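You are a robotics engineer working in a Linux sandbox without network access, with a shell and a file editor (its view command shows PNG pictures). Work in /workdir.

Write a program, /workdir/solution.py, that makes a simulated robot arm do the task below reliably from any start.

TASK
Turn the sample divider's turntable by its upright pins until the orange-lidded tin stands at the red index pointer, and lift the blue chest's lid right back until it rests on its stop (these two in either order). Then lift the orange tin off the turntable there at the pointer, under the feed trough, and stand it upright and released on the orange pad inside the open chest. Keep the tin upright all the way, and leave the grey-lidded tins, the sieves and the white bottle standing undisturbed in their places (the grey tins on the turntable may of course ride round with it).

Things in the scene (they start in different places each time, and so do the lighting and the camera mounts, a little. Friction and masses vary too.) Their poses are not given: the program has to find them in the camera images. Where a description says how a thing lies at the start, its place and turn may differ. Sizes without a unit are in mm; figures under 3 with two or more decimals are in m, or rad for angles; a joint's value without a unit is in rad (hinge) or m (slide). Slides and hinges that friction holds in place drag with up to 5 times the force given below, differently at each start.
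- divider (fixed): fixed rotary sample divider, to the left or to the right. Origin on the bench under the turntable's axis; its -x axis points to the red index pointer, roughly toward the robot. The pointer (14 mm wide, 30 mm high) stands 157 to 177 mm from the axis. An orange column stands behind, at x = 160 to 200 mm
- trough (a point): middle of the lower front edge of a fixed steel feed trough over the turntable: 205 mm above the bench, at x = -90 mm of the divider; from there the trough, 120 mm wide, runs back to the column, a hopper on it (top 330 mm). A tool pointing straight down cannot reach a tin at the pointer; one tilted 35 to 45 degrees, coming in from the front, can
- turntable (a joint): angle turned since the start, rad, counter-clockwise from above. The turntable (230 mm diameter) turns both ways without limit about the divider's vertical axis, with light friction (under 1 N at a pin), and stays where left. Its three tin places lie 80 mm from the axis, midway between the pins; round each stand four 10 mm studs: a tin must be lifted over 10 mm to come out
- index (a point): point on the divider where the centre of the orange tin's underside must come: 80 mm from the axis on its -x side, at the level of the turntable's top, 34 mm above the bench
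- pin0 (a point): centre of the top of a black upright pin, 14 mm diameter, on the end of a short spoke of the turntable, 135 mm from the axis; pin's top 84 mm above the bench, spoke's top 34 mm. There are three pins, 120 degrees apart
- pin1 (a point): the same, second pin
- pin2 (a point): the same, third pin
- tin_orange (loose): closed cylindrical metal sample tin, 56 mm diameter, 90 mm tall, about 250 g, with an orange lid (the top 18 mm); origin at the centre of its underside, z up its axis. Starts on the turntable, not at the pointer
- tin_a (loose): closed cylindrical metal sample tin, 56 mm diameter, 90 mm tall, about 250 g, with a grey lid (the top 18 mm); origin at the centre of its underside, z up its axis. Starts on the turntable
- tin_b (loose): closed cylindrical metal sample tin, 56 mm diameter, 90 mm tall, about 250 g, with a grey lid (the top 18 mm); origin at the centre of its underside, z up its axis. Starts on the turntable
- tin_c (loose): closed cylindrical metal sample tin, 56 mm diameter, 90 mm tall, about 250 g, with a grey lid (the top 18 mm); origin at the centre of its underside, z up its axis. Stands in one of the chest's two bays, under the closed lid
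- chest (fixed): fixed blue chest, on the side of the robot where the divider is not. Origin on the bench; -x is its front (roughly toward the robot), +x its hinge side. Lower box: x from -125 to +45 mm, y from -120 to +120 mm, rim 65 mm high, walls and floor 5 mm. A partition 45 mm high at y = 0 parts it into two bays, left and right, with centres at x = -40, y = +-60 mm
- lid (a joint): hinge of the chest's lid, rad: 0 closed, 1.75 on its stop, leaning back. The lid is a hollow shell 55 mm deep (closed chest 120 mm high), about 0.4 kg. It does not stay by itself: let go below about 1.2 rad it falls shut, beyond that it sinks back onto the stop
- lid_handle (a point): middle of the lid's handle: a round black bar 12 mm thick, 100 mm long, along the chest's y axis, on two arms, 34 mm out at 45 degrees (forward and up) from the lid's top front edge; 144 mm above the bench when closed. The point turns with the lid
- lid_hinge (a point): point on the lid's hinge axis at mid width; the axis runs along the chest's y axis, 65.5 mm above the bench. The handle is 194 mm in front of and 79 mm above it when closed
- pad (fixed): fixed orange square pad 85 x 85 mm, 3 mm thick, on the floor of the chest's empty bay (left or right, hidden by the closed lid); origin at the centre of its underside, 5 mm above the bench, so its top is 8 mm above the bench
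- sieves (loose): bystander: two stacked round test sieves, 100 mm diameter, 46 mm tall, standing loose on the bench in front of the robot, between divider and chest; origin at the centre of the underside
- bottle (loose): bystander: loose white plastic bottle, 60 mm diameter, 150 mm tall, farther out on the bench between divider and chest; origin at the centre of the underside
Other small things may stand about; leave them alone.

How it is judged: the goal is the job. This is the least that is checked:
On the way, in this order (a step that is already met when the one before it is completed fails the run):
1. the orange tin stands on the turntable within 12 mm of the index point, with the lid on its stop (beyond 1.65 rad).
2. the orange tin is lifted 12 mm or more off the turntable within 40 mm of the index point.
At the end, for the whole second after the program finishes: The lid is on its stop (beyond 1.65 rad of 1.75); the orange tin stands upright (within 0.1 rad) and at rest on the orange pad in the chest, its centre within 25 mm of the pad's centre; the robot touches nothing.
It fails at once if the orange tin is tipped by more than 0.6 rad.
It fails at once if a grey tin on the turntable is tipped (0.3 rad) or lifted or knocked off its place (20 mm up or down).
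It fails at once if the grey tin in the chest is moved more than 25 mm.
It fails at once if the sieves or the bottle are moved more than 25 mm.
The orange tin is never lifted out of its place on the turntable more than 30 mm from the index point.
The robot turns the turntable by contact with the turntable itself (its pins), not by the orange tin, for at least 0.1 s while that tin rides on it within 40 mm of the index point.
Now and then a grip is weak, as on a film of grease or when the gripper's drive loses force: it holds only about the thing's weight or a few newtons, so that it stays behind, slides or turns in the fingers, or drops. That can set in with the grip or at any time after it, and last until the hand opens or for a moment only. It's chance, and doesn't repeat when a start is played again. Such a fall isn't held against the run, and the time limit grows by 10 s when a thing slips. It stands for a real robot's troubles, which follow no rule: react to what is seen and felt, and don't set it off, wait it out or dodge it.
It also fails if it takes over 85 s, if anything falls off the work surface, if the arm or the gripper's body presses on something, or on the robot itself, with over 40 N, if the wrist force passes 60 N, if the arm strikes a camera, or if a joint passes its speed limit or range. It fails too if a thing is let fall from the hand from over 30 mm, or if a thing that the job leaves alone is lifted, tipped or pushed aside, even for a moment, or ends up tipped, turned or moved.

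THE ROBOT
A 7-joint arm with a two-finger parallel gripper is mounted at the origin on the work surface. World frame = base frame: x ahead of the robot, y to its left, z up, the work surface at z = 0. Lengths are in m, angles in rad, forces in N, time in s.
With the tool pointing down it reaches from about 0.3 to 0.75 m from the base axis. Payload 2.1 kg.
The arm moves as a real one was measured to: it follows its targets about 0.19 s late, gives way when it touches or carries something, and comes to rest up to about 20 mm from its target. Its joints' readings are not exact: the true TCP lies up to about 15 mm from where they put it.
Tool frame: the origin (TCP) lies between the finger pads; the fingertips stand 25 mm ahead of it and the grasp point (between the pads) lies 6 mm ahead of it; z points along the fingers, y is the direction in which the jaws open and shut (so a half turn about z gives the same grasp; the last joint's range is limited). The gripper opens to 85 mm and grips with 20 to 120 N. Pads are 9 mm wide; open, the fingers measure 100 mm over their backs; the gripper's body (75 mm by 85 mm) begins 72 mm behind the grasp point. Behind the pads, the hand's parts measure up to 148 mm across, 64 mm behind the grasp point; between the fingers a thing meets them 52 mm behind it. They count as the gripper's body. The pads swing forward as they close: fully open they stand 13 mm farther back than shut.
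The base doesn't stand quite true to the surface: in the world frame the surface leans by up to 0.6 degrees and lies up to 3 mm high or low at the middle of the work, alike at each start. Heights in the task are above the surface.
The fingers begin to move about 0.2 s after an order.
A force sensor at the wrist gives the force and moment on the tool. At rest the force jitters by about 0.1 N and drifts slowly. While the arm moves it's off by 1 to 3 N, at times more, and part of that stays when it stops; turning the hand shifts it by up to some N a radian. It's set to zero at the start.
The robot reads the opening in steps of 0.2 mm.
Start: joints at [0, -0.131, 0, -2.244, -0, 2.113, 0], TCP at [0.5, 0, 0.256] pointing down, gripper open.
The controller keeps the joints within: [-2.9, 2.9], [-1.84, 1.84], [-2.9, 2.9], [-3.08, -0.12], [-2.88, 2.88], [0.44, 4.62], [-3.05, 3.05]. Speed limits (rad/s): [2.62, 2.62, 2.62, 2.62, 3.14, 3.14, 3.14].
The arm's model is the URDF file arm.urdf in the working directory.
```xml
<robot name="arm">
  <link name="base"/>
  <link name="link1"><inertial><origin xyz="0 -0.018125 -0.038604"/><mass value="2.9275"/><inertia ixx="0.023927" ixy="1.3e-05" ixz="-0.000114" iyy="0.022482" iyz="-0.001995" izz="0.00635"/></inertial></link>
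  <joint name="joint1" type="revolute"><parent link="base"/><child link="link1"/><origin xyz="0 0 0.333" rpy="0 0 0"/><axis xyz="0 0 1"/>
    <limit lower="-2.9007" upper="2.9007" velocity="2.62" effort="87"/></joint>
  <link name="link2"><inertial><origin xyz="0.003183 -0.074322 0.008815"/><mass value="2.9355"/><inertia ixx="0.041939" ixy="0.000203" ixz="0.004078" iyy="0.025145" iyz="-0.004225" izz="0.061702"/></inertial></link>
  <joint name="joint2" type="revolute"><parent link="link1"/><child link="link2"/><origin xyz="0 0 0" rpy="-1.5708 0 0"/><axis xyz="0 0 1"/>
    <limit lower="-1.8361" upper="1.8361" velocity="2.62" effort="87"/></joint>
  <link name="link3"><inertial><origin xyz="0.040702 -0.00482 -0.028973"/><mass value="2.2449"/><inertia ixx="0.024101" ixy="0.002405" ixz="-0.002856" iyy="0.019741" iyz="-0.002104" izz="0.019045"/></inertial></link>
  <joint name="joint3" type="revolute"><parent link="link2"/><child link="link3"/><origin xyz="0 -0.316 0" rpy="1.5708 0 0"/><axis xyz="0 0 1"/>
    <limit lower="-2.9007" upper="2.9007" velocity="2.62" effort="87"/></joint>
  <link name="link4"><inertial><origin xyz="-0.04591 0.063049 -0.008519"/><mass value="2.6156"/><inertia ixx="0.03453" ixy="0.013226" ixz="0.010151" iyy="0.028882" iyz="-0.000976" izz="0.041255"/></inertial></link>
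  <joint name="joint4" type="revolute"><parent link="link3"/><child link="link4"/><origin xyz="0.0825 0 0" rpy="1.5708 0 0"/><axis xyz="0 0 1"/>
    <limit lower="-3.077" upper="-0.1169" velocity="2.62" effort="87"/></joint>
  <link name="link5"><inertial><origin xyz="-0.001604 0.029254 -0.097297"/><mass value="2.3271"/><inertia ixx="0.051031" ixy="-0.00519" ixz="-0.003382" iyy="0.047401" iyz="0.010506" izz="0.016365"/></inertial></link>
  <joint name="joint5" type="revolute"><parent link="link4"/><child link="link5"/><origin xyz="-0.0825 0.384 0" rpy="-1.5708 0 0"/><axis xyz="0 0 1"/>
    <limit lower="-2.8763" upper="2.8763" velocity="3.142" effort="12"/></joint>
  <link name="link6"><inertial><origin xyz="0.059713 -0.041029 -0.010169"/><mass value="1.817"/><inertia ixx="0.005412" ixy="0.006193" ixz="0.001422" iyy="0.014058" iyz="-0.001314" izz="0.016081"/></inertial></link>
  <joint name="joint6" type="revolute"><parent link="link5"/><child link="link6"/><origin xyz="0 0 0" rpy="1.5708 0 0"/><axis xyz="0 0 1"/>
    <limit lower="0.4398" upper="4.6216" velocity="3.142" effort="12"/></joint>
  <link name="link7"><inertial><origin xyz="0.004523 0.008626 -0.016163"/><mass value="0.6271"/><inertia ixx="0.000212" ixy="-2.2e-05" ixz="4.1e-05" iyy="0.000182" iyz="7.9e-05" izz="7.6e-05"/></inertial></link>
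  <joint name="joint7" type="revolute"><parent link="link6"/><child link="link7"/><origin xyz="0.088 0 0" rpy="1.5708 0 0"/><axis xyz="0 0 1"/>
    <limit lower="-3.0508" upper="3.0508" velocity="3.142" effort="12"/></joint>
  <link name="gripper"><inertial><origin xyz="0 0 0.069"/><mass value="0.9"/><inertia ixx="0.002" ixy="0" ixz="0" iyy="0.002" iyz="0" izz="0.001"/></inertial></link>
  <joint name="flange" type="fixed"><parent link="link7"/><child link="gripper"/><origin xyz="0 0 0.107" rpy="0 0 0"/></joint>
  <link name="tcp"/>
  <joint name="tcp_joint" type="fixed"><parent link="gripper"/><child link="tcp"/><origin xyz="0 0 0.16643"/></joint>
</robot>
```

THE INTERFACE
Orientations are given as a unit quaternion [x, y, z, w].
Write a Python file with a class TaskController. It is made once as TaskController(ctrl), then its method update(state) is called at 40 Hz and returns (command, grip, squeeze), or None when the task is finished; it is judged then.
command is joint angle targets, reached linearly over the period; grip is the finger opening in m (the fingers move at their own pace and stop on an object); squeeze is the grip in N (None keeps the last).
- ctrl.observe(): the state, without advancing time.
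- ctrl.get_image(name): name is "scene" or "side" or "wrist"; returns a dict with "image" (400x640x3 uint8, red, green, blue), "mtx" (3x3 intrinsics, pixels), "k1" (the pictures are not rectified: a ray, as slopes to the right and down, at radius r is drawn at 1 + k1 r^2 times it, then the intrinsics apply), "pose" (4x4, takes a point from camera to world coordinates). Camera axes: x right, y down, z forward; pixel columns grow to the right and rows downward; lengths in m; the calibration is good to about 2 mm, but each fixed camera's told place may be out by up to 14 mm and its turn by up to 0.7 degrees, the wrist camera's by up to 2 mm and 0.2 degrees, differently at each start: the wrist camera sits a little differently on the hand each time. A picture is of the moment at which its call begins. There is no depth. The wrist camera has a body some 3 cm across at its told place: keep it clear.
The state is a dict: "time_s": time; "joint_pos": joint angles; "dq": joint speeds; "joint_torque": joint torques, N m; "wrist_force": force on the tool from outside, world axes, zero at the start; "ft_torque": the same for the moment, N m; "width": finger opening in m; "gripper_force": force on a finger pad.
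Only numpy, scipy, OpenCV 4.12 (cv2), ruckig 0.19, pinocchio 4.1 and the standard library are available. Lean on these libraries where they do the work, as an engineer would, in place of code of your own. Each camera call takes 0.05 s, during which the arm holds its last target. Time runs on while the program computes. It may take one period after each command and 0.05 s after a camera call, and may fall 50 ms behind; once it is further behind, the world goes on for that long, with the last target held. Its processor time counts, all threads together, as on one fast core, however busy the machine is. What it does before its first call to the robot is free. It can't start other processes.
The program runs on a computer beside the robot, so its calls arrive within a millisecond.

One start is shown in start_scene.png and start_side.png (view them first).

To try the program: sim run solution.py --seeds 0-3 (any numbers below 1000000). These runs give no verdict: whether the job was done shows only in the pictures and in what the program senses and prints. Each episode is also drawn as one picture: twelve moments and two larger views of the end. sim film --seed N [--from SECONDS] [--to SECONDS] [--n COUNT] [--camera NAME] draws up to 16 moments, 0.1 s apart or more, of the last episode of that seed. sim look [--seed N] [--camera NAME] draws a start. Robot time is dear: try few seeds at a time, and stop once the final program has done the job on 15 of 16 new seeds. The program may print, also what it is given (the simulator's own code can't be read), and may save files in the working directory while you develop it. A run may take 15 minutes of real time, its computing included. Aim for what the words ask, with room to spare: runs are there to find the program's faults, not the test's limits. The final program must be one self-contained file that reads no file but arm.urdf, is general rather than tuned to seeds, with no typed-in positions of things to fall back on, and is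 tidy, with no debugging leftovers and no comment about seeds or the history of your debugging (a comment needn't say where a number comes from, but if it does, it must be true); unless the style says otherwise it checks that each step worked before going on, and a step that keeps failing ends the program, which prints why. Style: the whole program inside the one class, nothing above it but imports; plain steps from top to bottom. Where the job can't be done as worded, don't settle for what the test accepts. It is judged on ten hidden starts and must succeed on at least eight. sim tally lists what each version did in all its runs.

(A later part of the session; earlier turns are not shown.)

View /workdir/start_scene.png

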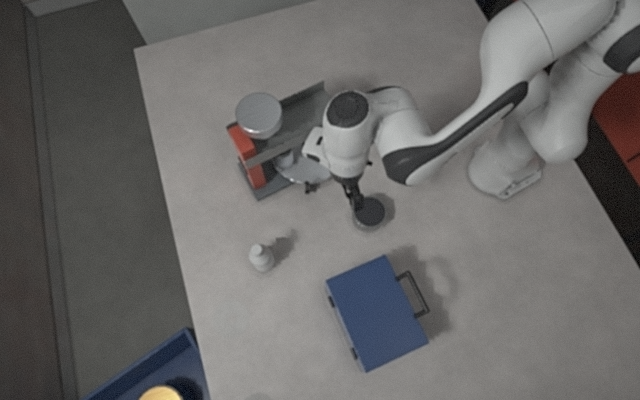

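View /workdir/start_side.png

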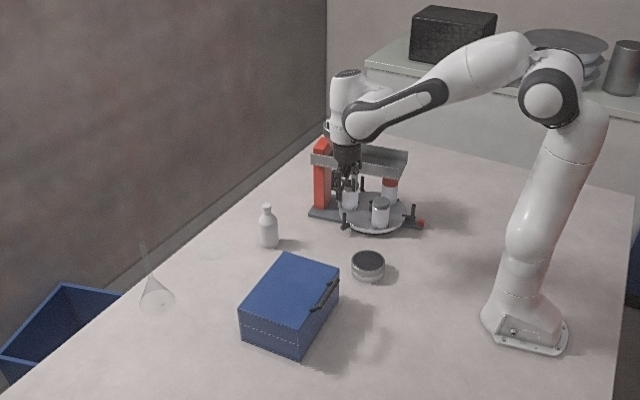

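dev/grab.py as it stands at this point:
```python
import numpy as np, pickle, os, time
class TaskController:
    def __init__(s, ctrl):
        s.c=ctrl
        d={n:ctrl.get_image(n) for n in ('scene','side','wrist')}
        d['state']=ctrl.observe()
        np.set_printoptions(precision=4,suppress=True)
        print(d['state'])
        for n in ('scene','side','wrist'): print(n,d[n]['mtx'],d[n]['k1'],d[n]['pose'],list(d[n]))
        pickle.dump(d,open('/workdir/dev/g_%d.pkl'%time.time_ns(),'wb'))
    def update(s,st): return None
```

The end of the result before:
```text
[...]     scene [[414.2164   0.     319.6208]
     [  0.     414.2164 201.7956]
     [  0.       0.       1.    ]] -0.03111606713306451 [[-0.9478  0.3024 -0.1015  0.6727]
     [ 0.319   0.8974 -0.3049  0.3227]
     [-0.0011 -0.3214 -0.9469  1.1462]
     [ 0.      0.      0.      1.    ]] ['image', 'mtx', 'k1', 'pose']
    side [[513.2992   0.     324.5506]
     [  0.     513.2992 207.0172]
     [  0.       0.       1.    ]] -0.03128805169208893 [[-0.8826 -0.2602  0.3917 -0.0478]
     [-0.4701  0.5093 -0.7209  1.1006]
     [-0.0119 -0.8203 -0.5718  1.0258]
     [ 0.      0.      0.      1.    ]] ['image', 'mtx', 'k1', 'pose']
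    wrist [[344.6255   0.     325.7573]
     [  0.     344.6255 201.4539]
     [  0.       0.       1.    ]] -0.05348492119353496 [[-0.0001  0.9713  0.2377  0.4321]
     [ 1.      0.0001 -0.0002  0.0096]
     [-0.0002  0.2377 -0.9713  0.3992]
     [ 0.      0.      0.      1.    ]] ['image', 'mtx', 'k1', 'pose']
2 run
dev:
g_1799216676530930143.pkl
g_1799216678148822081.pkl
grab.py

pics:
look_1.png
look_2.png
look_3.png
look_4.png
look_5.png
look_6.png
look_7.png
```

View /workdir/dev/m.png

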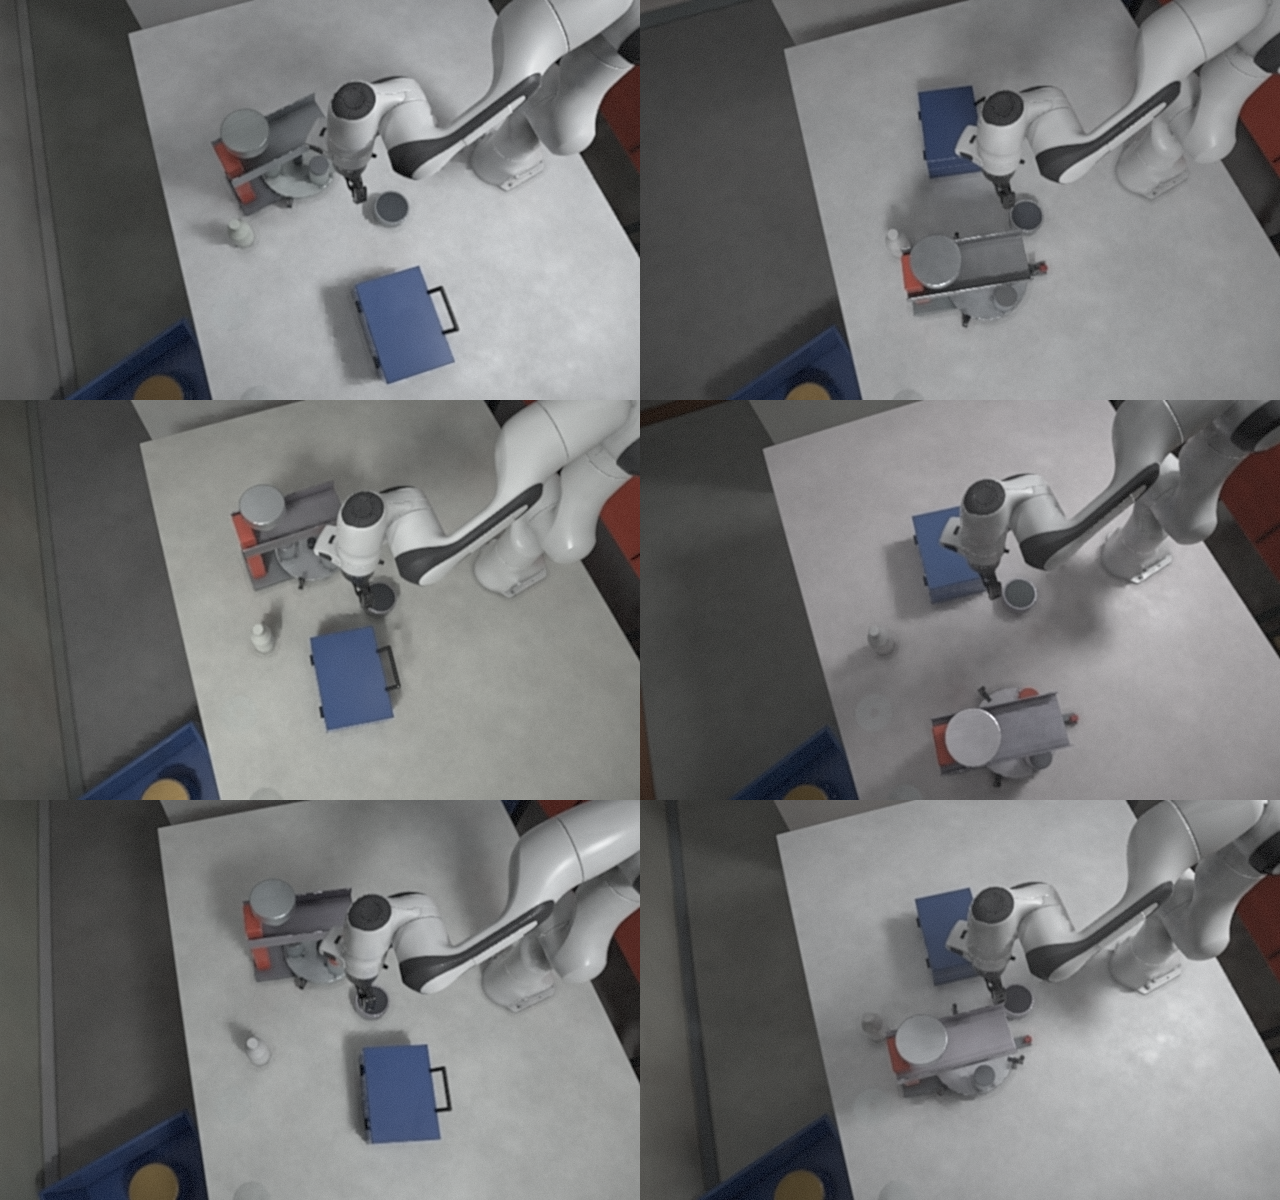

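```bash
cd /workdir; cat > dev/grab.py <<'E'
import numpy as np, pickle, os, time
class TaskController:
    def __init__(s, ctrl):
        d={n:ctrl.get_image(n) for n in ('scene','side','wrist')}
        d['state']=ctrl.observe()
        pickle.dump(d,open('/workdir/dev/g_%d.pkl'%time.time_ns(),'wb'))
    def update(s,st): return None
E
sim run dev/grab.py --seeds 2-11 | tail -1
cat > dev/u.py <<'E'
import numpy as np, cv2, pickle, glob
np.set_printoptions(precision=4,suppress=True,linewidth=160)
def proj(v,P):
    P=np.atleast_2d(P);T=v['pose'];c=(P-T[:3,3])@T[:3,:3];s=c[:,:2]/c[:,2:]
    s=s*(1+v['k1']*(s**2).sum(1,keepdims=True));K=v['mtx'];return s*[K[0,0],K[1,1]]+K[:2,2]
def back(v,uv,z):
    s=cv2.undistortPoints(np.array(uv,float).reshape(-1,1,2),v['mtx'],np.array([v['k1'],0,0,0])).reshape(-1,2)
    T=v['pose'];d=np.c_[s,np.ones(len(s))]@T[:3,:3].T
    return T[:3,3]+d*((z-T[2,3])/d[:,2:])
def ortho(v,z,res=0.002):
    X,Y=np.meshgrid(np.arange(0.1,1.0,res),np.arange(0.6,-0.6,-res))
    uv=proj(v,np.c_[X.ravel(),Y.ravel(),np.full(X.size,z)]).astype('f4').reshape(*X.shape,2)
    return cv2.remap(v['image'],uv[...,0],uv[...,1],cv2.INTER_LINEAR)
E
cd dev; python3 -c "
from u import *
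o=[];w=[]
for f in sorted(glob.glob('g_*')):
    d=pickle.load(open(f,'rb'));im=ortho(d['scene'],0.12,0.003)
    for x in np.arange(.1,1,.1): cv2.line(im,(int((x-.1)/.003),0),(int((x-.1)/.003),400),(0,255,0) if abs(x-.5)<.01 else (90,140,90),1)
    for y in np.arange(-.6,.6,.1): cv2.line(im,(0,int((.6-y)/.003)),(300,int((.6-y)/.003)),(0,255,0) if abs(y)<.01 else (90,140,90),1)
    o.append(im);w.append(d['wrist']['image'])
cv2.imwrite('m.png',np.vstack([np.hstack(o[:6]),np.hstack(o[6:])])[...,::-1])
cv2.imwrite('m2.png',np.vstack([np.hstack(w[i:i+3]) for i in (0,3,6,9)])[...,::-1])
"
```

View /workdir/dev/m.png

View /workdir/dev/m2.png

```text
10 run
```

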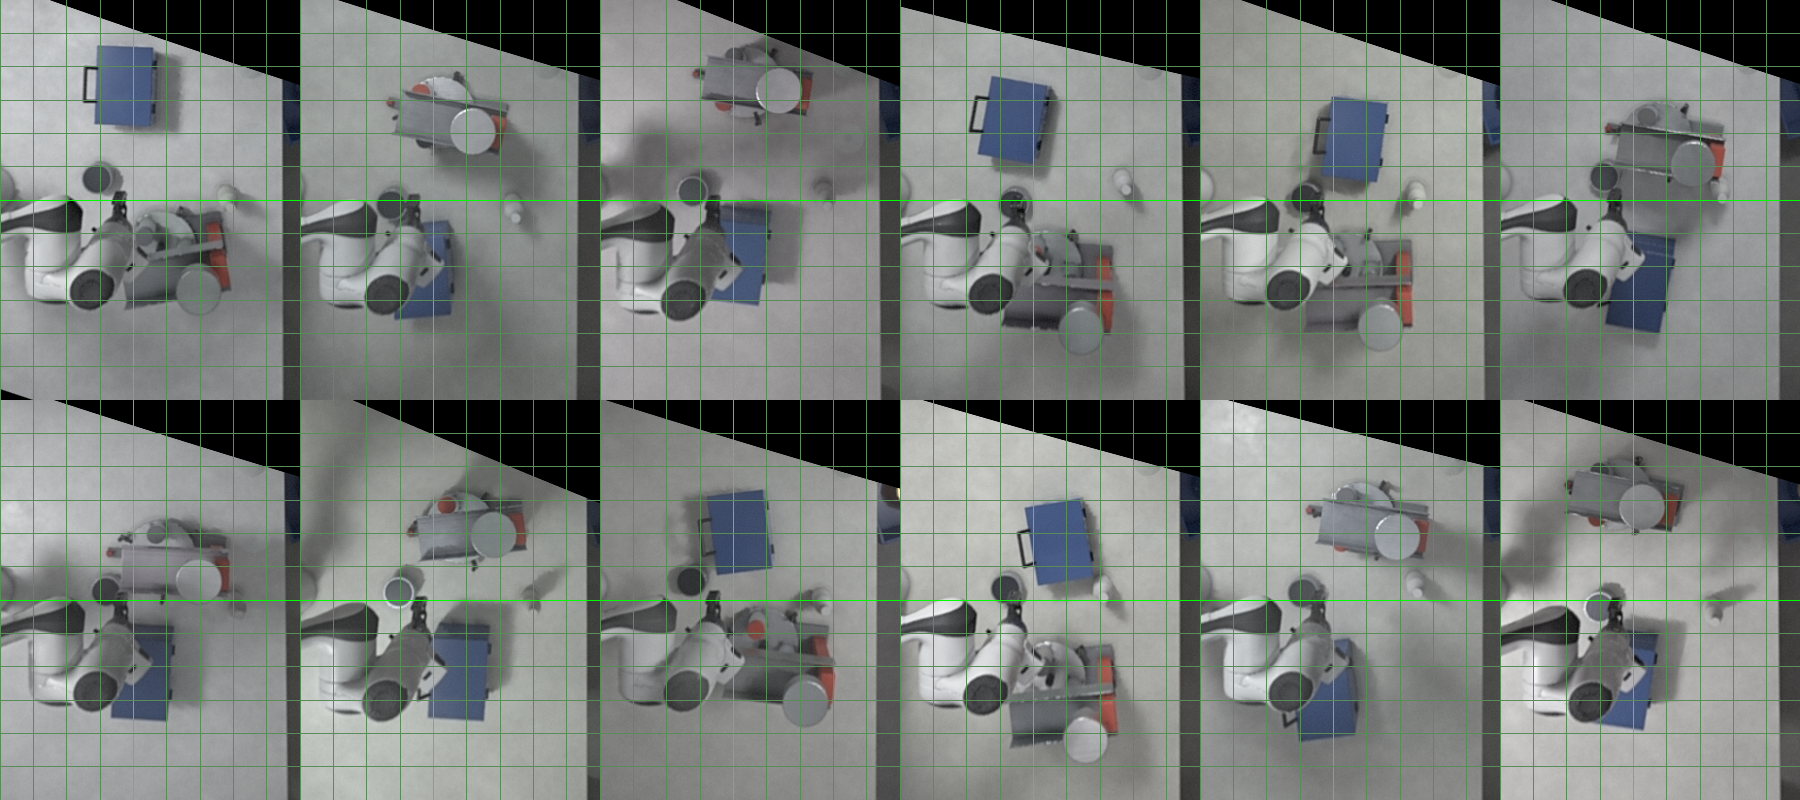

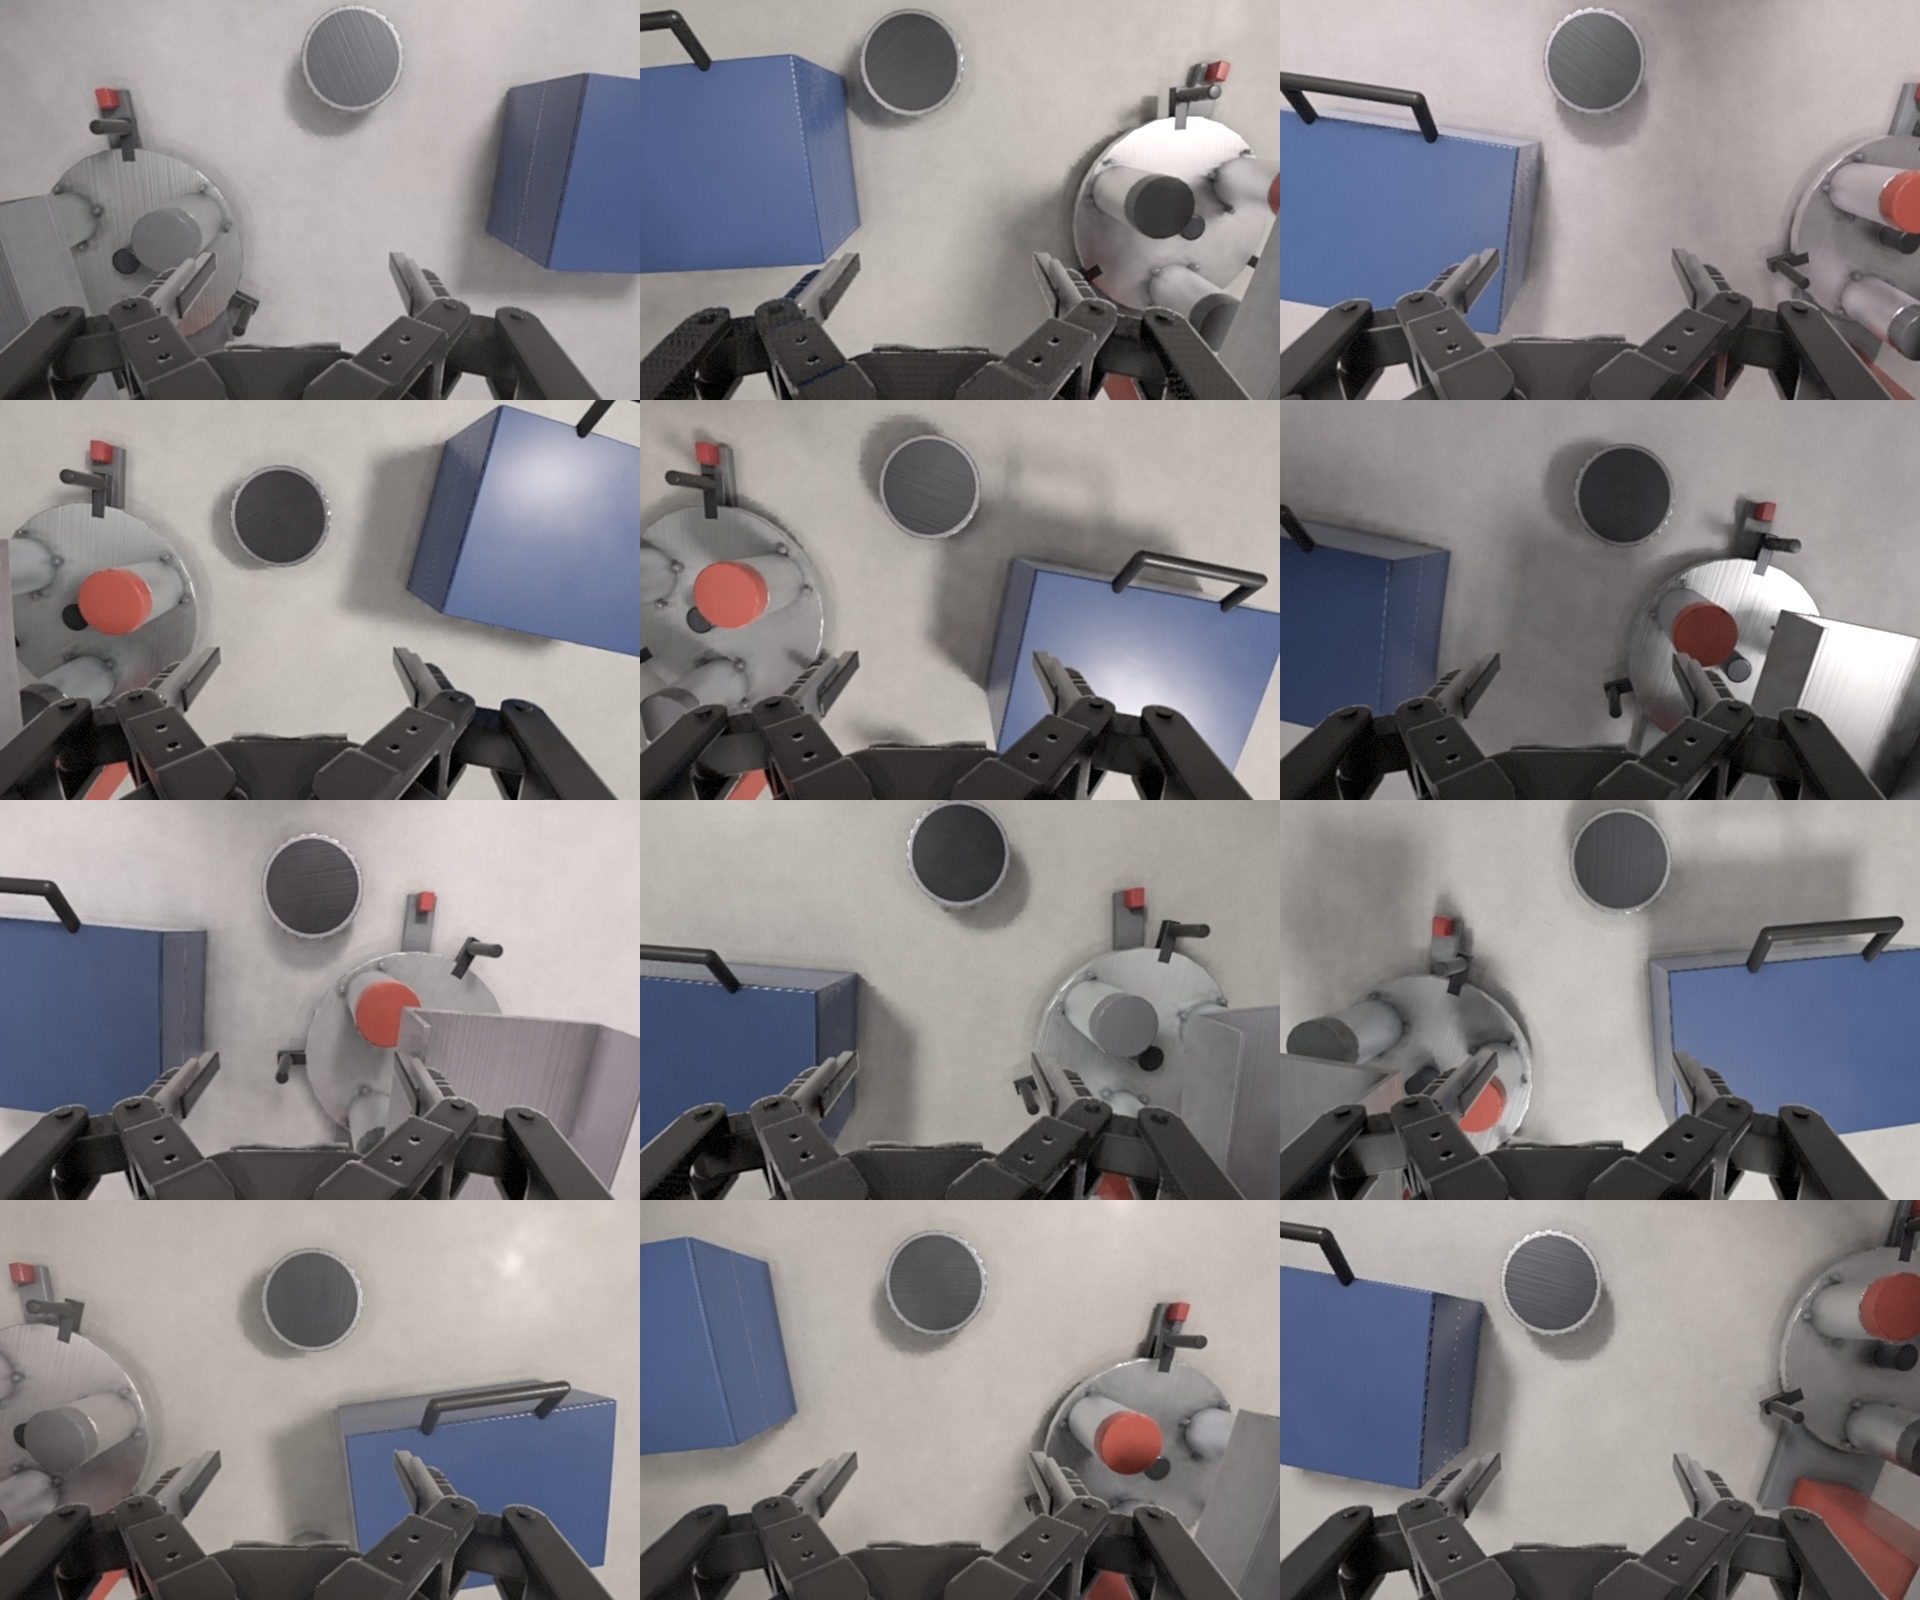

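```bash
cd /workdir/dev; cat > kin.py <<'E'
import numpy as np, pinocchio as pin
from scipy.spatial.transform import Rotation as Ro
np.set_printoptions(precision=2,suppress=True,linewidth=160)
m=pin.buildModelFromUrdf('../arm.urdf');d=m.createData();F=m.getFrameId('tcp')
lo=np.array([-2.9,-1.84,-2.9,-3.08,-2.88,.44,-3.05]);hi=np.array([2.9,1.84,2.9,-.12,2.88,4.62,3.05])
def att(y,t): return Ro.from_euler('ZYX',[y,-t,np.pi]).as_matrix()
W=np.array([0,0,1,0,.5,0,0])
def ik(p,R,q,n=30):
    q=q.copy()
    for i in range(n):
        J=pin.computeFrameJacobian(m,d,q,F,pin.LOCAL_WORLD_ALIGNED);M=pin.updateFramePlacement(m,d,F)
        e=np.r_[p-M.translation,pin.log3(R@M.rotation.T)]
        A=np.vstack([J*1000,np.diag(W),np.eye(7)*1.0]);b=np.r_[e*1000,-W*q,np.zeros(7)]
        dq=np.linalg.lstsq(A,b,rcond=None)[0];q+=dq*min(1,.3/abs(dq).max())
    return q,np.linalg.norm(e)
q0=np.array([0,-.131,0,-2.244,0,2.113,0])
if __name__=='__main__':
  for x,y,yaw in [(.52,.15,-.2),(.52,.15,.2),(.52,.33,-.2),(.62,.33,-.2),(.62,.15,0)]:
    print('div',x,y,yaw);c=np.array([x,y,0]);Rz=Ro.from_euler('z',yaw).as_matrix()
    for t in (20,30):
      q=q0
      for a in (-60,-30,0,30,60):
        a=np.radians(a);p=c+Rz@[-.135*np.cos(a),-.135*np.sin(a),.07];b=np.arctan2(p[1],p[0])
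        q,e=ik(p,att(.5*(yaw+b)+.4*a,np.radians(t)),q);print('  pin',t,q,round(e,4))
    for p in ([-.08,0,.09],[-.14,0,.15]):
        p=c+Rz@p;b=np.arctan2(p[1],p[0]);q,e=ik(p,att(yaw+np.clip(b-yaw,-.3,.3),np.radians(45)),q0);print('  tin',q,round(e,4))
  for x,y,yaw in [(.5,.2,-.2),(.5,.35,-.2),(.62,.35,-.2),(.62,.2,.2)]:
    print('chest',x,y,yaw);c=np.array([x,y,0]);Rz=Ro.from_euler('z',yaw).as_matrix();q=q0
    for a in np.linspace(0,1.75,6):
        p=c+Rz@[.045-.2095*np.cos(a+.387),0,.0655+.2095*np.sin(a+.387)]
        q,e=ik(p,att(yaw,np.radians(40-a*10)),q);print('  lid',q,round(e,4))
    for s in (-1,1):
        q,e=ik(c+Rz@[-.04,.06*s,.064],att(yaw,np.radians(45)),q0);print('  put',q,round(e,4))
E
python3 kin.py
```

```text
div 0.52 0.15 -0.2
  pin 20 [ 0.64  0.25 -0.09 -2.38 -0.72  2.79  1.47] 0.0
  pin 20 [ 0.52  0.1  -0.05 -2.61 -0.95  2.94  1.44] 0.0
  pin 20 [ 0.27 -0.    0.   -2.78 -1.2   3.08  1.34] 0.0
  pin 20 [-0.02 -0.02  0.03 -2.85 -1.16  3.23  0.94] 0.0
  pin 20 [ 1.66 -0.11 -1.53 -2.87  0.35  3.21 -0.62] 0.0001
  pin 30 [ 0.65  0.25 -0.08 -2.38 -1.22  2.76  1.95] 0.0
  pin 30 [ 0.5   0.11 -0.02 -2.58 -1.61  2.88  2.09] 0.0
  pin 30 [ 0.31  0.02  0.01 -2.68 -2.14  3.02  2.33] 0.0
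  pin 30 [ 0.18  0.02  0.06 -2.62 -3.04  3.12  3.04] 0.0
  pin 30 [ 0.16  0.04  0.06 -2.64 -4.05  3.05  3.91] 0.0
  tin [ 0.66  0.31 -0.03 -2.9   0.49  3.98  0.05] 0.0
  tin [-0.65 -0.62  1.27 -3.12 -0.29  3.63  0.98] 0.0
div 0.52 0.15 0.2
  pin 20 [ 0.55  0.14 -0.06 -2.57 -0.9   2.92  1.41] 0.0
  pin 20 [ 0.33  0.02 -0.01 -2.75 -1.15  3.07  1.33] 0.0
  pin 20 [ 0.03 -0.02  0.02 -2.84 -1.21  3.21  1.03] 0.0
  pin 20 [ 1.5  -0.11 -1.34 -2.9   0.35  3.22 -0.59] 0.0001
  pin 20 [ 1.93 -0.23 -2.   -2.72 -0.05  3.1  -0.6 ] 0.0
  pin 30 [ 0.53  0.14 -0.03 -2.54 -1.55  2.88  2.05] 0.0
  pin 30 [ 0.34  0.04  0.02 -2.66 -2.07  3.01  2.28] 0.0
  pin 30 [ 0.21  0.02  0.05 -2.63 -2.92  3.12  2.93] 0.0
  pin 30 [ 0.21  0.02  0.04 -2.66 -3.96  3.06  3.85] 0.0
  pin 30 [ 0.12  0.1  -0.02 -2.59 -4.57  2.92  4.18] 0.0
  tin [ 0.29  0.29 -0.   -2.97 -0.    4.05  0.  ] 0.0
  tin [ 0.31 -0.15 -0.   -3.21  0.    3.85 -0.  ] 0.0
div 0.52 0.33 -0.2
  pin 20 [ 0.92  0.5  -0.1  -1.97 -0.49  2.62  1.38] 0.0
  pin 20 [ 0.91  0.33 -0.11 -2.27 -0.62  2.8   1.3 ] 0.0
  pin 20 [ 0.8   0.19 -0.1  -2.51 -0.79  2.97  1.2 ] 0.0
  pin 20 [ 0.63  0.12 -0.11 -2.66 -0.82  3.11  0.91] 0.0
  pin 20 [ 0.37  0.11  0.17 -2.71  0.32  3.18 -0.35] 0.0
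  pin 30 [ 0.98  0.5  -0.14 -2.01 -0.85  2.65  1.73] 0.0
  pin 30 [ 0.92  0.33 -0.11 -2.27 -1.17  2.81  1.82] 0.0
  pin 30 [ 0.72  0.2  -0.03 -2.46 -1.6   2.95  1.96] 0.0
  pin 30 [ 0.39  0.16  0.11 -2.5  -2.14  3.08  2.19] 0.0
  pin 30 [-0.35  0.26  0.65 -2.43 -2.43  3.15  2.1 ] 0.0
  tin [ 0.75  0.21 -0.01 -2.42 -1.91  2.68  2.43] 0.0
  tin [-0.65 -0.65  1.52 -2.69 -0.72  3.21  1.67] 0.0
div 0.62 0.33 -0.2
  pin 20 [ 0.81  0.68 -0.09 -1.66 -0.38  2.52  1.22] 0.0
  pin 20 [ 0.81  0.49 -0.11 -2.02 -0.45  2.74  1.09] 0.0
  pin 20 [ 0.75  0.35 -0.13 -2.29 -0.48  2.93  0.87] 0.0
  pin 20 [ 0.61  0.27 -0.11 -2.45 -0.26  3.06  0.4 ] 0.0
  pin 20 [ 0.34  0.29  0.08 -2.43  0.18  3.06 -0.28] 0.0
  pin 30 [ 0.88  0.67 -0.16 -1.74 -0.68  2.61  1.52] 0.0
  pin 30 [ 0.87  0.48 -0.18 -2.06 -0.92  2.83  1.55] 0.0
  pin 30 [ 0.7   0.36 -0.13 -2.26 -1.32  3.    1.66] 0.0
  pin 30 [ 0.35  0.32  0.03 -2.3  -1.77  3.13  1.76] 0.0
  pin 30 [-0.03  0.39  0.22 -2.24 -1.8   3.24  1.46] 0.0
  tin [ 0.61  0.38 -0.02 -2.17 -1.91  2.79  2.3 ] 0.0
  tin [ 0.7   0.15 -0.02 -2.35 -1.69  2.74  2.13] 0.0
div 0.62 0.15 0
  pin 20 [ 0.58  0.37 -0.11 -2.21 -0.56  2.81  1.18] 0.0
  pin 20 [ 0.49  0.23 -0.12 -2.46 -0.68  2.98  1.04] 0.0
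  pin 20 [ 0.38  0.15 -0.16 -2.63 -0.51  3.13  0.59] 0.0
  pin 20 [ 0.06  0.16  0.16 -2.64  0.41  3.14 -0.49] 0.0
  pin 20 [-0.03  0.24  0.13 -2.45  0.64  2.99 -0.98] 0.0
  pin 30 [ 0.59  0.37 -0.14 -2.22 -1.14  2.85  1.73] 0.0
  pin 30 [ 0.38  0.25 -0.04 -2.4  -1.59  2.98  1.89] 0.0
  pin 30 [-0.01  0.21  0.16 -2.43 -2.12  3.11  2.11] 0.0
  pin 30 [-0.69  0.32  0.63 -2.38 -2.27  3.16  1.86] 0.0
  pin 30 [-0.1   0.4  -0.16 -2.28 -1.66  3.53  1.07] 0.0
  tin [ 0.27  0.37 -0.   -2.69  0.    3.85 -0.  ] 0.0
  tin [ 0.31  0.05 -0.   -2.91  0.01  3.75 -0.  ] 0.0
chest 0.5 0.2 -0.2
  lid [ 0.68 -0.28  0.06 -2.83 -1.36  2.6   2.14] 0.0
  lid [ 0.52 -0.39  0.12 -2.78 -0.99  2.64  1.67] 0.0
  lid [ 0.43 -0.36  0.1  -2.64 -0.73  2.62  1.31] 0.0
  lid [ 0.38 -0.22  0.05 -2.44 -0.56  2.58  1.06] 0.0
  lid [ 0.35 -0.02  0.   -2.22 -0.43  2.55  0.87] 0.0
  lid [ 0.32  0.19 -0.02 -2.   -0.31  2.52  0.72] 0.0
  put [-1.51 -3.05  1.08 -2.5  -0.61  5.05  3.46] 0.0485
  put [ 0.68  0.26 -0.03 -2.43 -1.78  2.58  2.5 ] 0.0
chest 0.5 0.35 -0.2
  lid [ 1.04  0.05 -0.01 -2.46 -1.14  2.41  2.15] 0.0
  lid [ 0.92 -0.06  0.01 -2.41 -0.94  2.41  1.84] 0.0
  lid [ 0.8  -0.06  0.01 -2.3  -0.77  2.41  1.56] 0.0
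  lid [ 0.71  0.03 -0.01 -2.14 -0.61  2.4   1.31] 0.0
  lid [ 0.62  0.18 -0.03 -1.94 -0.47  2.39  1.1 ] 0.0
  lid [ 0.55  0.37 -0.04 -1.73 -0.35  2.37  0.93] 0.0
  put [ 0.79  0.27 -0.04 -2.42 -1.68  2.54  2.48] 0.0
  put [ 1.    0.47 -0.12 -2.11 -1.37  2.5   2.28] 0.0
chest 0.62 0.35 -0.2
  lid [ 0.87  0.22 -0.06 -2.24 -1.18  2.52  1.99] 0.0
  lid [ 0.79  0.15 -0.04 -2.17 -0.93  2.51  1.67] 0.0
  lid [ 0.71  0.18 -0.04 -2.01 -0.71  2.46  1.37] 0.0
  lid [ 0.63  0.3  -0.05 -1.79 -0.52  2.4   1.11] 0.0
  lid [ 0.55  0.5  -0.06 -1.49 -0.36  2.31  0.91] 0.0
  lid [ 0.48  0.76 -0.05 -1.11 -0.24  2.17  0.76] 0.0
  put [ 0.66  0.46 -0.09 -2.13 -1.66  2.65  2.31] 0.0
  put [ 0.89  0.65 -0.19 -1.83 -1.27  2.61  2.06] 0.0
chest 0.62 0.2 0.2
  lid [ 0.55  0.03 -0.01 -2.85  0.51  3.59 -0.2 ] 0.0
  lid [ 0.04 -0.14  0.17 -2.65 -0.89  3.16  0.91] 0.0
  lid [ 0.29 -0.09  0.02 -2.47 -0.29  2.94  0.37] 0.0
  lid [ 0.32  0.07 -0.01 -2.16 -0.15  2.75  0.23] 0.0
  lid [ 0.32  0.3  -0.01 -1.82 -0.08  2.58  0.17] 0.0
  lid [ 0.31  0.57 -0.01 -1.45 -0.05  2.41  0.13] 0.0
  put [ 0.24  0.51 -0.01 -2.52  0.04  3.82 -0.  ] 0.0
  put [ 0.64  0.54 -0.06 -2.43  0.43  3.76 -0.05] 0.0
```

```bash
cd /workdir/dev; cat > kin.py <<'E'
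import numpy as np, pinocchio as pin, time
from scipy.spatial.transform import Rotation as Ro
np.set_printoptions(precision=2,suppress=True,linewidth=160)
m=pin.buildModelFromUrdf('../arm.urdf');d=m.createData();F=m.getFrameId('tcp')
lo=np.array([-2.9,-1.84,-2.9,-3.08,-2.88,.44,-3.05]);hi=np.array([2.9,1.84,2.9,-.12,2.88,4.62,3.05])
UP=np.array([0,0,1.])
def aim(y,t): return np.array([np.sin(t)*np.cos(y),np.sin(t)*np.sin(y),-np.cos(t)])
def fk(q):
    pin.framesForwardKinematics(m,d,q);M=d.oMf[F];return M.translation+.006*M.rotation[:,2],M.rotation.copy()
def ik(p,zd,n,q5,q,level=False,it=40,w5=.25,wz=2.):
    q=q.copy();Wz=np.array([wz,wz,200 if level else wz]);W=np.array([0,0,1,0,w5,0,0]);post=np.array([0,0,0,0,q5,0,0])
    for i in range(it):
        J=pin.computeFrameJacobian(m,d,q,F,pin.LOCAL_WORLD_ALIGNED);M=pin.updateFramePlacement(m,d,F)
        y,z=M.rotation[:,1],M.rotation[:,2]
        over=np.clip(q,lo+.18,hi-.18)-q;wl=8.*(over!=0)
        A=np.vstack([J[:3]*1000,200*np.cross(y,n)@J[3:],-Wz[:,None]*(pin.skew(z)@J[3:]),np.diag(W),np.diag(wl),np.eye(7)*.5])
        b=np.r_[(p-.006*z-M.translation)*1000,-200*y@n,Wz*(zd-z),W*(post-q),wl*over,np.zeros(7)]
        dq=np.linalg.solve(A.T@A,A.T@b);q+=dq*min(1,.25/abs(dq).max())
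        if abs(dq).max()<2e-4:break
    return q,i
def clear(q,c,Rz):
    p,R=fk(q);best=9
    for s,r in [(.075,.042),(.1,.042),(.13,.04),(.16,.04),(.19,.045),(.22,.045)]:
        a=np.linspace(0,6.28,24);P=p-s*R[:,2]+r*(np.cos(a)[:,None]*R[:,0]+np.sin(a)[:,None]*R[:,1])
        L=(P-c)@Rz;best=min(best,np.linalg.norm(np.maximum(0,np.maximum([-.09,-.06,.205]-L,L-[.16,.06,.25])),axis=1).min())
    return best*1000
def show(tag,q,i,yaw,ex=''):
    p,R=fk(q);z=R[:,2];w=d.oMi[5].translation
    print('  ',tag,q,i,'tilt %.0f off %.0f rw %.2f'%(np.degrees(np.arccos(-z[2])),np.degrees(np.arctan2(z[1],z[0])-yaw),np.hypot(*w[:2])),ex)
q0=np.array([0,-.131,0,-2.244,0,2.113,0])
if __name__=='__main__':
  for x,y,yaw in [(.52,.15,-.25),(.52,.15,.25),(.52,.34,-.25),(.62,.34,-.25),(.62,.15,0.2)]:
    print('div',x,y,yaw);c=np.array([x,y,0]);Rz=Ro.from_euler('z',yaw).as_matrix()
    q=np.array([.3,0,0,-2.6,1.3,3.1,-1.3])
    for a in (-70,-45,-20,0,20,45,70):
        a=np.radians(a);p=c+Rz@[-.135*np.cos(a),-.135*np.sin(a),.07]
        q,i=ik(p,aim(yaw+.7*a,.45),UP,1.4,q,w5=2);show('pin',q,i,yaw,'%.0f'%clear(q,c,Rz))
    q=np.array([.3,.3,0,-2.8,.8,3.8,-.5])
    for p in ([-.08,0,.09],[-.08,0,.108],[-.135,0,.155],[-.135,-.08,.155],[-.1,-.18,.155]):
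        p=c+Rz@p;b=np.arctan2(p[1],p[0]);q,i=ik(p,aim(yaw,np.radians(45)),UP,0.8,q,True);show('tin',q,i,yaw,'%.0f'%clear(q,c,Rz))
  for x,y,yaw in [(.5,.18,-.25),(.5,.18,.25),(.5,.35,-.25),(.62,.35,-.25),(.62,.2,.2)]:
    print('chest',x,y,yaw);c=np.array([x,y,0]);Rz=Ro.from_euler('z',yaw).as_matrix();q=q0
    for a in np.linspace(0,1.75,4):
        p=c+Rz@[.045-.2095*np.cos(a+.387),0,.0655+.2095*np.sin(a+.387)]
        q,i=ik(p,aim(yaw,np.radians(35-a*10)),Rz[:,1],0,q,w5=1);show('lid',q,i,yaw)
    for s in (-1,1):
        q,i=ik(c+Rz@[-.04,.06*s,.064],aim(yaw,np.radians(45)),UP,0,np.array([.3,.3,0,-2.8,0,3.8,0]),True);show('put',q,i,yaw)
E
python3 kin.py
```

```text
div 0.52 0.15 -0.25
   pin [ 0.8   0.5   0.09 -2.23  1.51  3.69 -0.72] 20 tilt 37 off 12 rw 0.45 30
   pin [ 0.92  0.39  0.03 -2.43  1.48  3.65 -0.59] 9 tilt 35 off 13 rw 0.40 44
   pin [ 0.96  0.27  0.   -2.61  1.44  3.62 -0.49] 6 tilt 32 off 11 rw 0.34 61
   pin [ 0.91  0.17 -0.   -2.74  1.42  3.56 -0.49] 4 tilt 29 off 10 rw 0.30 63
   pin [ 0.76  0.07  0.   -2.81  1.4   3.45 -0.65] 8 tilt 25 off 13 rw 0.28 48
   pin [ 0.45 -0.02 -0.   -2.81  1.41  3.2  -1.26] 12 tilt 21 off 31 rw 0.29 38
   pin [ 0.16  0.01  0.   -2.71  1.4   2.95 -1.83] 9 tilt 25 off 50 rw 0.32 67
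   tin [ 0.89  0.36 -0.   -2.69  1.21  3.89 -0.12] 10 tilt 45 off 1 rw 0.31 34
   tin [ 0.9   0.3  -0.   -2.69  1.27  3.87 -0.21] 7 tilt 45 off 2 rw 0.31 20
   tin [ 1.07  0.11  0.   -2.72  1.6   3.89 -0.44] 7 tilt 45 off 2 rw 0.31 68
   tin [ 1.01  0.01  0.   -2.9   1.57  3.9  -0.33] 5 tilt 45 off -4 rw 0.25 69
   tin [ 0.75 -0.   -0.   -2.91  1.58  3.9  -0.33] 6 tilt 45 off -20 rw 0.25 76
div 0.52 0.15 0.25
   pin [ 0.93  0.36  0.01 -2.47  1.46  3.63 -0.58] 7 tilt 34 off -15 rw 0.39 55
   pin [ 0.94  0.24 -0.   -2.65  1.42  3.58 -0.52] 5 tilt 31 off -16 rw 0.33 47
   pin [ 0.82  0.1  -0.   -2.78  1.4   3.47 -0.63] 7 tilt 26 off -14 rw 0.29 49
   pin [ 0.61 -0.01 -0.   -2.82  1.4   3.29 -1.02] 11 tilt 22 off -3 rw 0.28 51
   pin [ 0.34 -0.05 -0.   -2.8   1.41  3.07 -1.6 ] 11 tilt 22 off 17 rw 0.29 44
   pin [ 0.08  0.02 -0.   -2.68  1.39  2.85 -1.99] 7 tilt 27 off 29 rw 0.33 45
   pin [-0.01  0.15 -0.03 -2.51  1.34  2.71 -2.11] 5 tilt 32 off 34 rw 0.38 67
   tin [ 0.57  0.28  0.06 -2.92  0.63  3.98  0.03] 8 tilt 45 off -16 rw 0.23 32
   tin [ 0.63  0.2   0.04 -2.92  0.75  3.92 -0.03] 6 tilt 45 off -18 rw 0.24 18
   tin [ 0.95 -0.   -0.   -2.92  1.41  3.86 -0.32] 8 tilt 45 off -27 rw 0.25 60
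   tin [ 0.73 -0.01 -0.   -2.92  1.37  3.86 -0.31] 6 tilt 45 off -37 rw 0.25 52
   tin [ 0.27 -0.   -0.   -2.93  0.83  3.77 -0.23] 7 tilt 45 off -36 rw 0.24 61
div 0.52 0.34 -0.25
   pin [ 0.71  1.3   0.78 -0.88  1.67  4.45 -1.32] 17 tilt 37 off -2 rw 0.70 44
   pin [ 0.66  1.12  0.75 -1.34  1.66  4.44 -0.99] 4 tilt 38 off -3 rw 0.65 54
   pin [ 1.12  0.49  0.05 -2.25  1.48  3.65 -0.7 ] 22 tilt 37 off 30 rw 0.45 64
   pin [ 1.14  0.39  0.01 -2.4   1.45  3.61 -0.63] 7 tilt 35 off 29 rw 0.41 67
   pin [ 1.09  0.3  -0.   -2.52  1.42  3.55 -0.64] 4 tilt 31 off 28 rw 0.37 55
   pin [ 0.91  0.2  -0.   -2.59  1.4   3.4  -0.85] 7 tilt 27 off 33 rw 0.35 45
   pin [ 0.66  0.15  0.   -2.57  1.4   3.17 -1.35] 9 tilt 24 off 49 rw 0.36 66
   tin [ 1.11  0.64  0.04 -1.99  1.84  3.96 -0.71] 12 tilt 45 off 2 rw 0.51 34
   tin [ 1.1   0.61  0.04 -1.99  1.88  3.97 -0.76] 5 tilt 45 off 2 rw 0.52 20
   tin [ 1.21  0.5   0.03 -2.01  2.02  4.06 -0.84] 6 tilt 45 off 2 rw 0.52 68
   tin [ 1.22  0.31  0.02 -2.36  1.9   3.98 -0.65] 6 tilt 45 off 2 rw 0.42 70
   tin [ 1.11  0.12  0.   -2.72  1.64  3.9  -0.44] 7 tilt 45 off 2 rw 0.31 98
div 0.62 0.34 -0.25
   pin [ 0.72  1.41  0.73 -0.58  1.59  4.28 -1.64] 39 tilt 43 off 8 rw 0.72 38
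   pin [ 0.72  1.38  0.78 -0.68  1.6   4.44 -1.43] 5 tilt 40 off -2 rw 0.71 57
   pin [ 0.94  0.63  0.07 -2.01  1.48  3.65 -0.85] 37 tilt 40 off 27 rw 0.51 70
   pin [ 0.97  0.52  0.01 -2.18  1.44  3.57 -0.79] 9 tilt 37 off 27 rw 0.47 71
   pin [ 0.91  0.42 -0.01 -2.3   1.41  3.49 -0.82] 5 tilt 33 off 28 rw 0.44 59
   pin [ 0.74  0.34 -0.01 -2.36  1.4   3.32 -1.06] 6 tilt 29 off 34 rw 0.42 49
   pin [ 0.54  0.32 -0.01 -2.31  1.39  3.1  -1.45] 7 tilt 29 off 49 rw 0.44 71
   tin [ 0.93  0.77  0.05 -1.71  1.87  3.93 -0.96] 13 tilt 45 off 2 rw 0.58 34
   tin [ 0.93  0.74  0.05 -1.7   1.91  3.94 -1.02] 5 tilt 45 off 2 rw 0.59 20
   tin [ 1.02  0.61  0.04 -1.78  2.    4.01 -1.04] 6 tilt 45 off 2 rw 0.57 68
   tin [ 1.    0.41  0.02 -2.16  1.84  3.92 -0.82] 7 tilt 45 off 2 rw 0.48 71
   tin [ 0.87  0.23  0.   -2.5   1.53  3.82 -0.59] 8 tilt 45 off 2 rw 0.38 98
div 0.62 0.15 0.2
   pin [ 0.76  0.53  0.03 -2.18  1.46  3.62 -0.76] 12 tilt 38 off -13 rw 0.47 57
   pin [ 0.77  0.39 -0.   -2.37  1.43  3.55 -0.71] 7 tilt 34 off -13 rw 0.41 51
   pin [ 0.66  0.27 -0.   -2.51  1.4   3.43 -0.83] 6 tilt 29 off -10 rw 0.38 55
   pin [ 0.49  0.19  0.   -2.55  1.4   3.27 -1.13] 8 tilt 25 off -0 rw 0.37 56
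   pin [ 0.29  0.16  0.   -2.53  1.4   3.07 -1.54] 9 tilt 25 off 14 rw 0.37 49
   pin [ 0.1   0.22 -0.02 -2.42  1.38  2.86 -1.88] 6 tilt 30 off 26 rw 0.41 48
   pin [ 0.05  0.34 -0.08 -2.25  1.32  2.68 -2.  ] 7 tilt 34 off 33 rw 0.45 69
   tin [ 0.31  0.35  0.02 -2.71  0.18  3.85 -0.03] 9 tilt 45 off -2 rw 0.30 34
   tin [ 0.31  0.28  0.01 -2.72  0.2   3.8  -0.04] 6 tilt 45 off -2 rw 0.30 20
   tin [ 0.43  0.02  0.   -2.9   0.43  3.72 -0.13] 7 tilt 45 off -5 rw 0.25 68
   tin [-0.04  0.01  0.   -2.91 -0.3   3.72  0.09] 36 tilt 45 off -1 rw 0.25 70
   tin [-0.29  0.13  0.02 -2.72 -0.49  3.66  0.19] 14 tilt 45 off -7 rw 0.31 90
chest 0.5 0.18 -0.25
   lid [ 0.3  -0.37  0.31 -2.9  -0.32  2.84 -0.43] 10 tilt 21 off 15 rw 0.25 
   lid [ 0.3  -0.42  0.2  -2.7  -0.25  2.63 -0.65] 9 tilt 24 off 13 rw 0.29 
   lid [ 0.29 -0.16  0.05 -2.33 -0.2   2.48 -0.85] 8 tilt 20 off 11 rw 0.39 
   lid [ 0.27  0.2  -0.04 -1.95 -0.13  2.4  -1.01] 7 tilt 16 off 9 rw 0.51 
   put [ 0.76  0.42 -0.01 -2.8   0.88  3.97  0.08] 9 tilt 45 off 3 rw 0.26 
   put [ 0.94  0.53  0.   -2.42  1.3   3.86 -0.26] 14 tilt 45 off 5 rw 0.39 
chest 0.5 0.18 0.25
   lid [ 0.35 -0.44  0.06 -2.93 -0.09  2.7   1.81] 16 tilt 13 off -8 rw 0.24 
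   lid [ 0.33 -0.53  0.04 -2.86 -0.03  2.84  1.71] 5 tilt 29 off 3 rw 0.25 
   lid [ 0.33 -0.18  0.01 -2.39 -0.03  2.61  1.69] 6 tilt 23 off 3 rw 0.38 
   lid [ 0.33  0.23 -0.01 -1.91 -0.02  2.45  1.66] 6 tilt 17 off 2 rw 0.52 
   put [ 0.21  0.4   0.   -2.87 -0.03  4.06 -0.01] 6 tilt 45 off -0 rw 0.23 
   put [ 0.67  0.41 -0.01 -2.82  0.36  4.01  0.05] 8 tilt 45 off 1 rw 0.25 
chest 0.5 0.35 -0.25
   lid [ 1.01  0.07 -0.05 -2.35 -0.58  2.4   0.09] 16 tilt 22 off -10 rw 0.42 
   lid [ 0.78 -0.05  0.03 -2.26 -0.42  2.36 -0.24] 9 tilt 20 off 5 rw 0.42 
   lid [ 0.66  0.09 -0.04 -1.99 -0.28  2.3  -0.54] 7 tilt 18 off 8 rw 0.49 
   lid [ 0.55  0.39 -0.08 -1.65 -0.16  2.25 -0.75] 6 tilt 15 off 7 rw 0.58 
   put [ 1.06  0.58  0.03 -2.28  1.52  3.89 -0.39] 15 tilt 45 off 5 rw 0.43 
   put [ 1.05  0.85  0.09 -1.66  1.89  4.01 -0.88] 16 tilt 45 off 4 rw 0.59 
chest 0.62 0.35 -0.25
   lid [ 0.94  0.24 -0.18 -2.14 -0.5   2.51 -0.16] 14 tilt 22 off -2 rw 0.48 
   lid [ 0.76  0.19 -0.1  -1.97 -0.36  2.39 -0.43] 6 tilt 21 off 7 rw 0.51 
   lid [ 0.62  0.39 -0.11 -1.59 -0.22  2.24 -0.68] 6 tilt 20 off 7 rw 0.58 
   lid [ 0.47  0.83 -0.09 -0.93 -0.1   2.   -0.87] 13 tilt 16 off 4 rw 0.68 
   put [ 0.84  0.71  0.04 -1.96  1.55  3.81 -0.7 ] 18 tilt 45 off 5 rw 0.52 
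   put [ 0.86  1.08  0.12 -1.14  1.99  4.02 -1.29] 20 tilt 45 off 4 rw 0.67 
chest 0.62 0.2 0.2
   lid [ 0.34 -0.07  0.01 -2.85  0.02  3.39  1.67] 13 tilt 35 off 8 rw 0.27 
   lid [ 0.31 -0.14  0.02 -2.5  -0.05  2.87  1.73] 7 tilt 29 off 5 rw 0.37 
   lid [ 0.32  0.16 -0.01 -1.97 -0.04  2.53  1.71] 6 tilt 23 off 3 rw 0.50 
   lid [ 0.31  0.63 -0.01 -1.3  -0.02  2.23  1.68] 8 tilt 17 off 1 rw 0.64 
   put [ 0.24  0.5  -0.   -2.53  0.04  3.81 -0.01] 6 tilt 45 off 0 rw 0.35 
   put [ 0.58  0.52 -0.01 -2.46  0.4   3.77 -0.08] 9 tilt 45 off 2 rw 0.37
```

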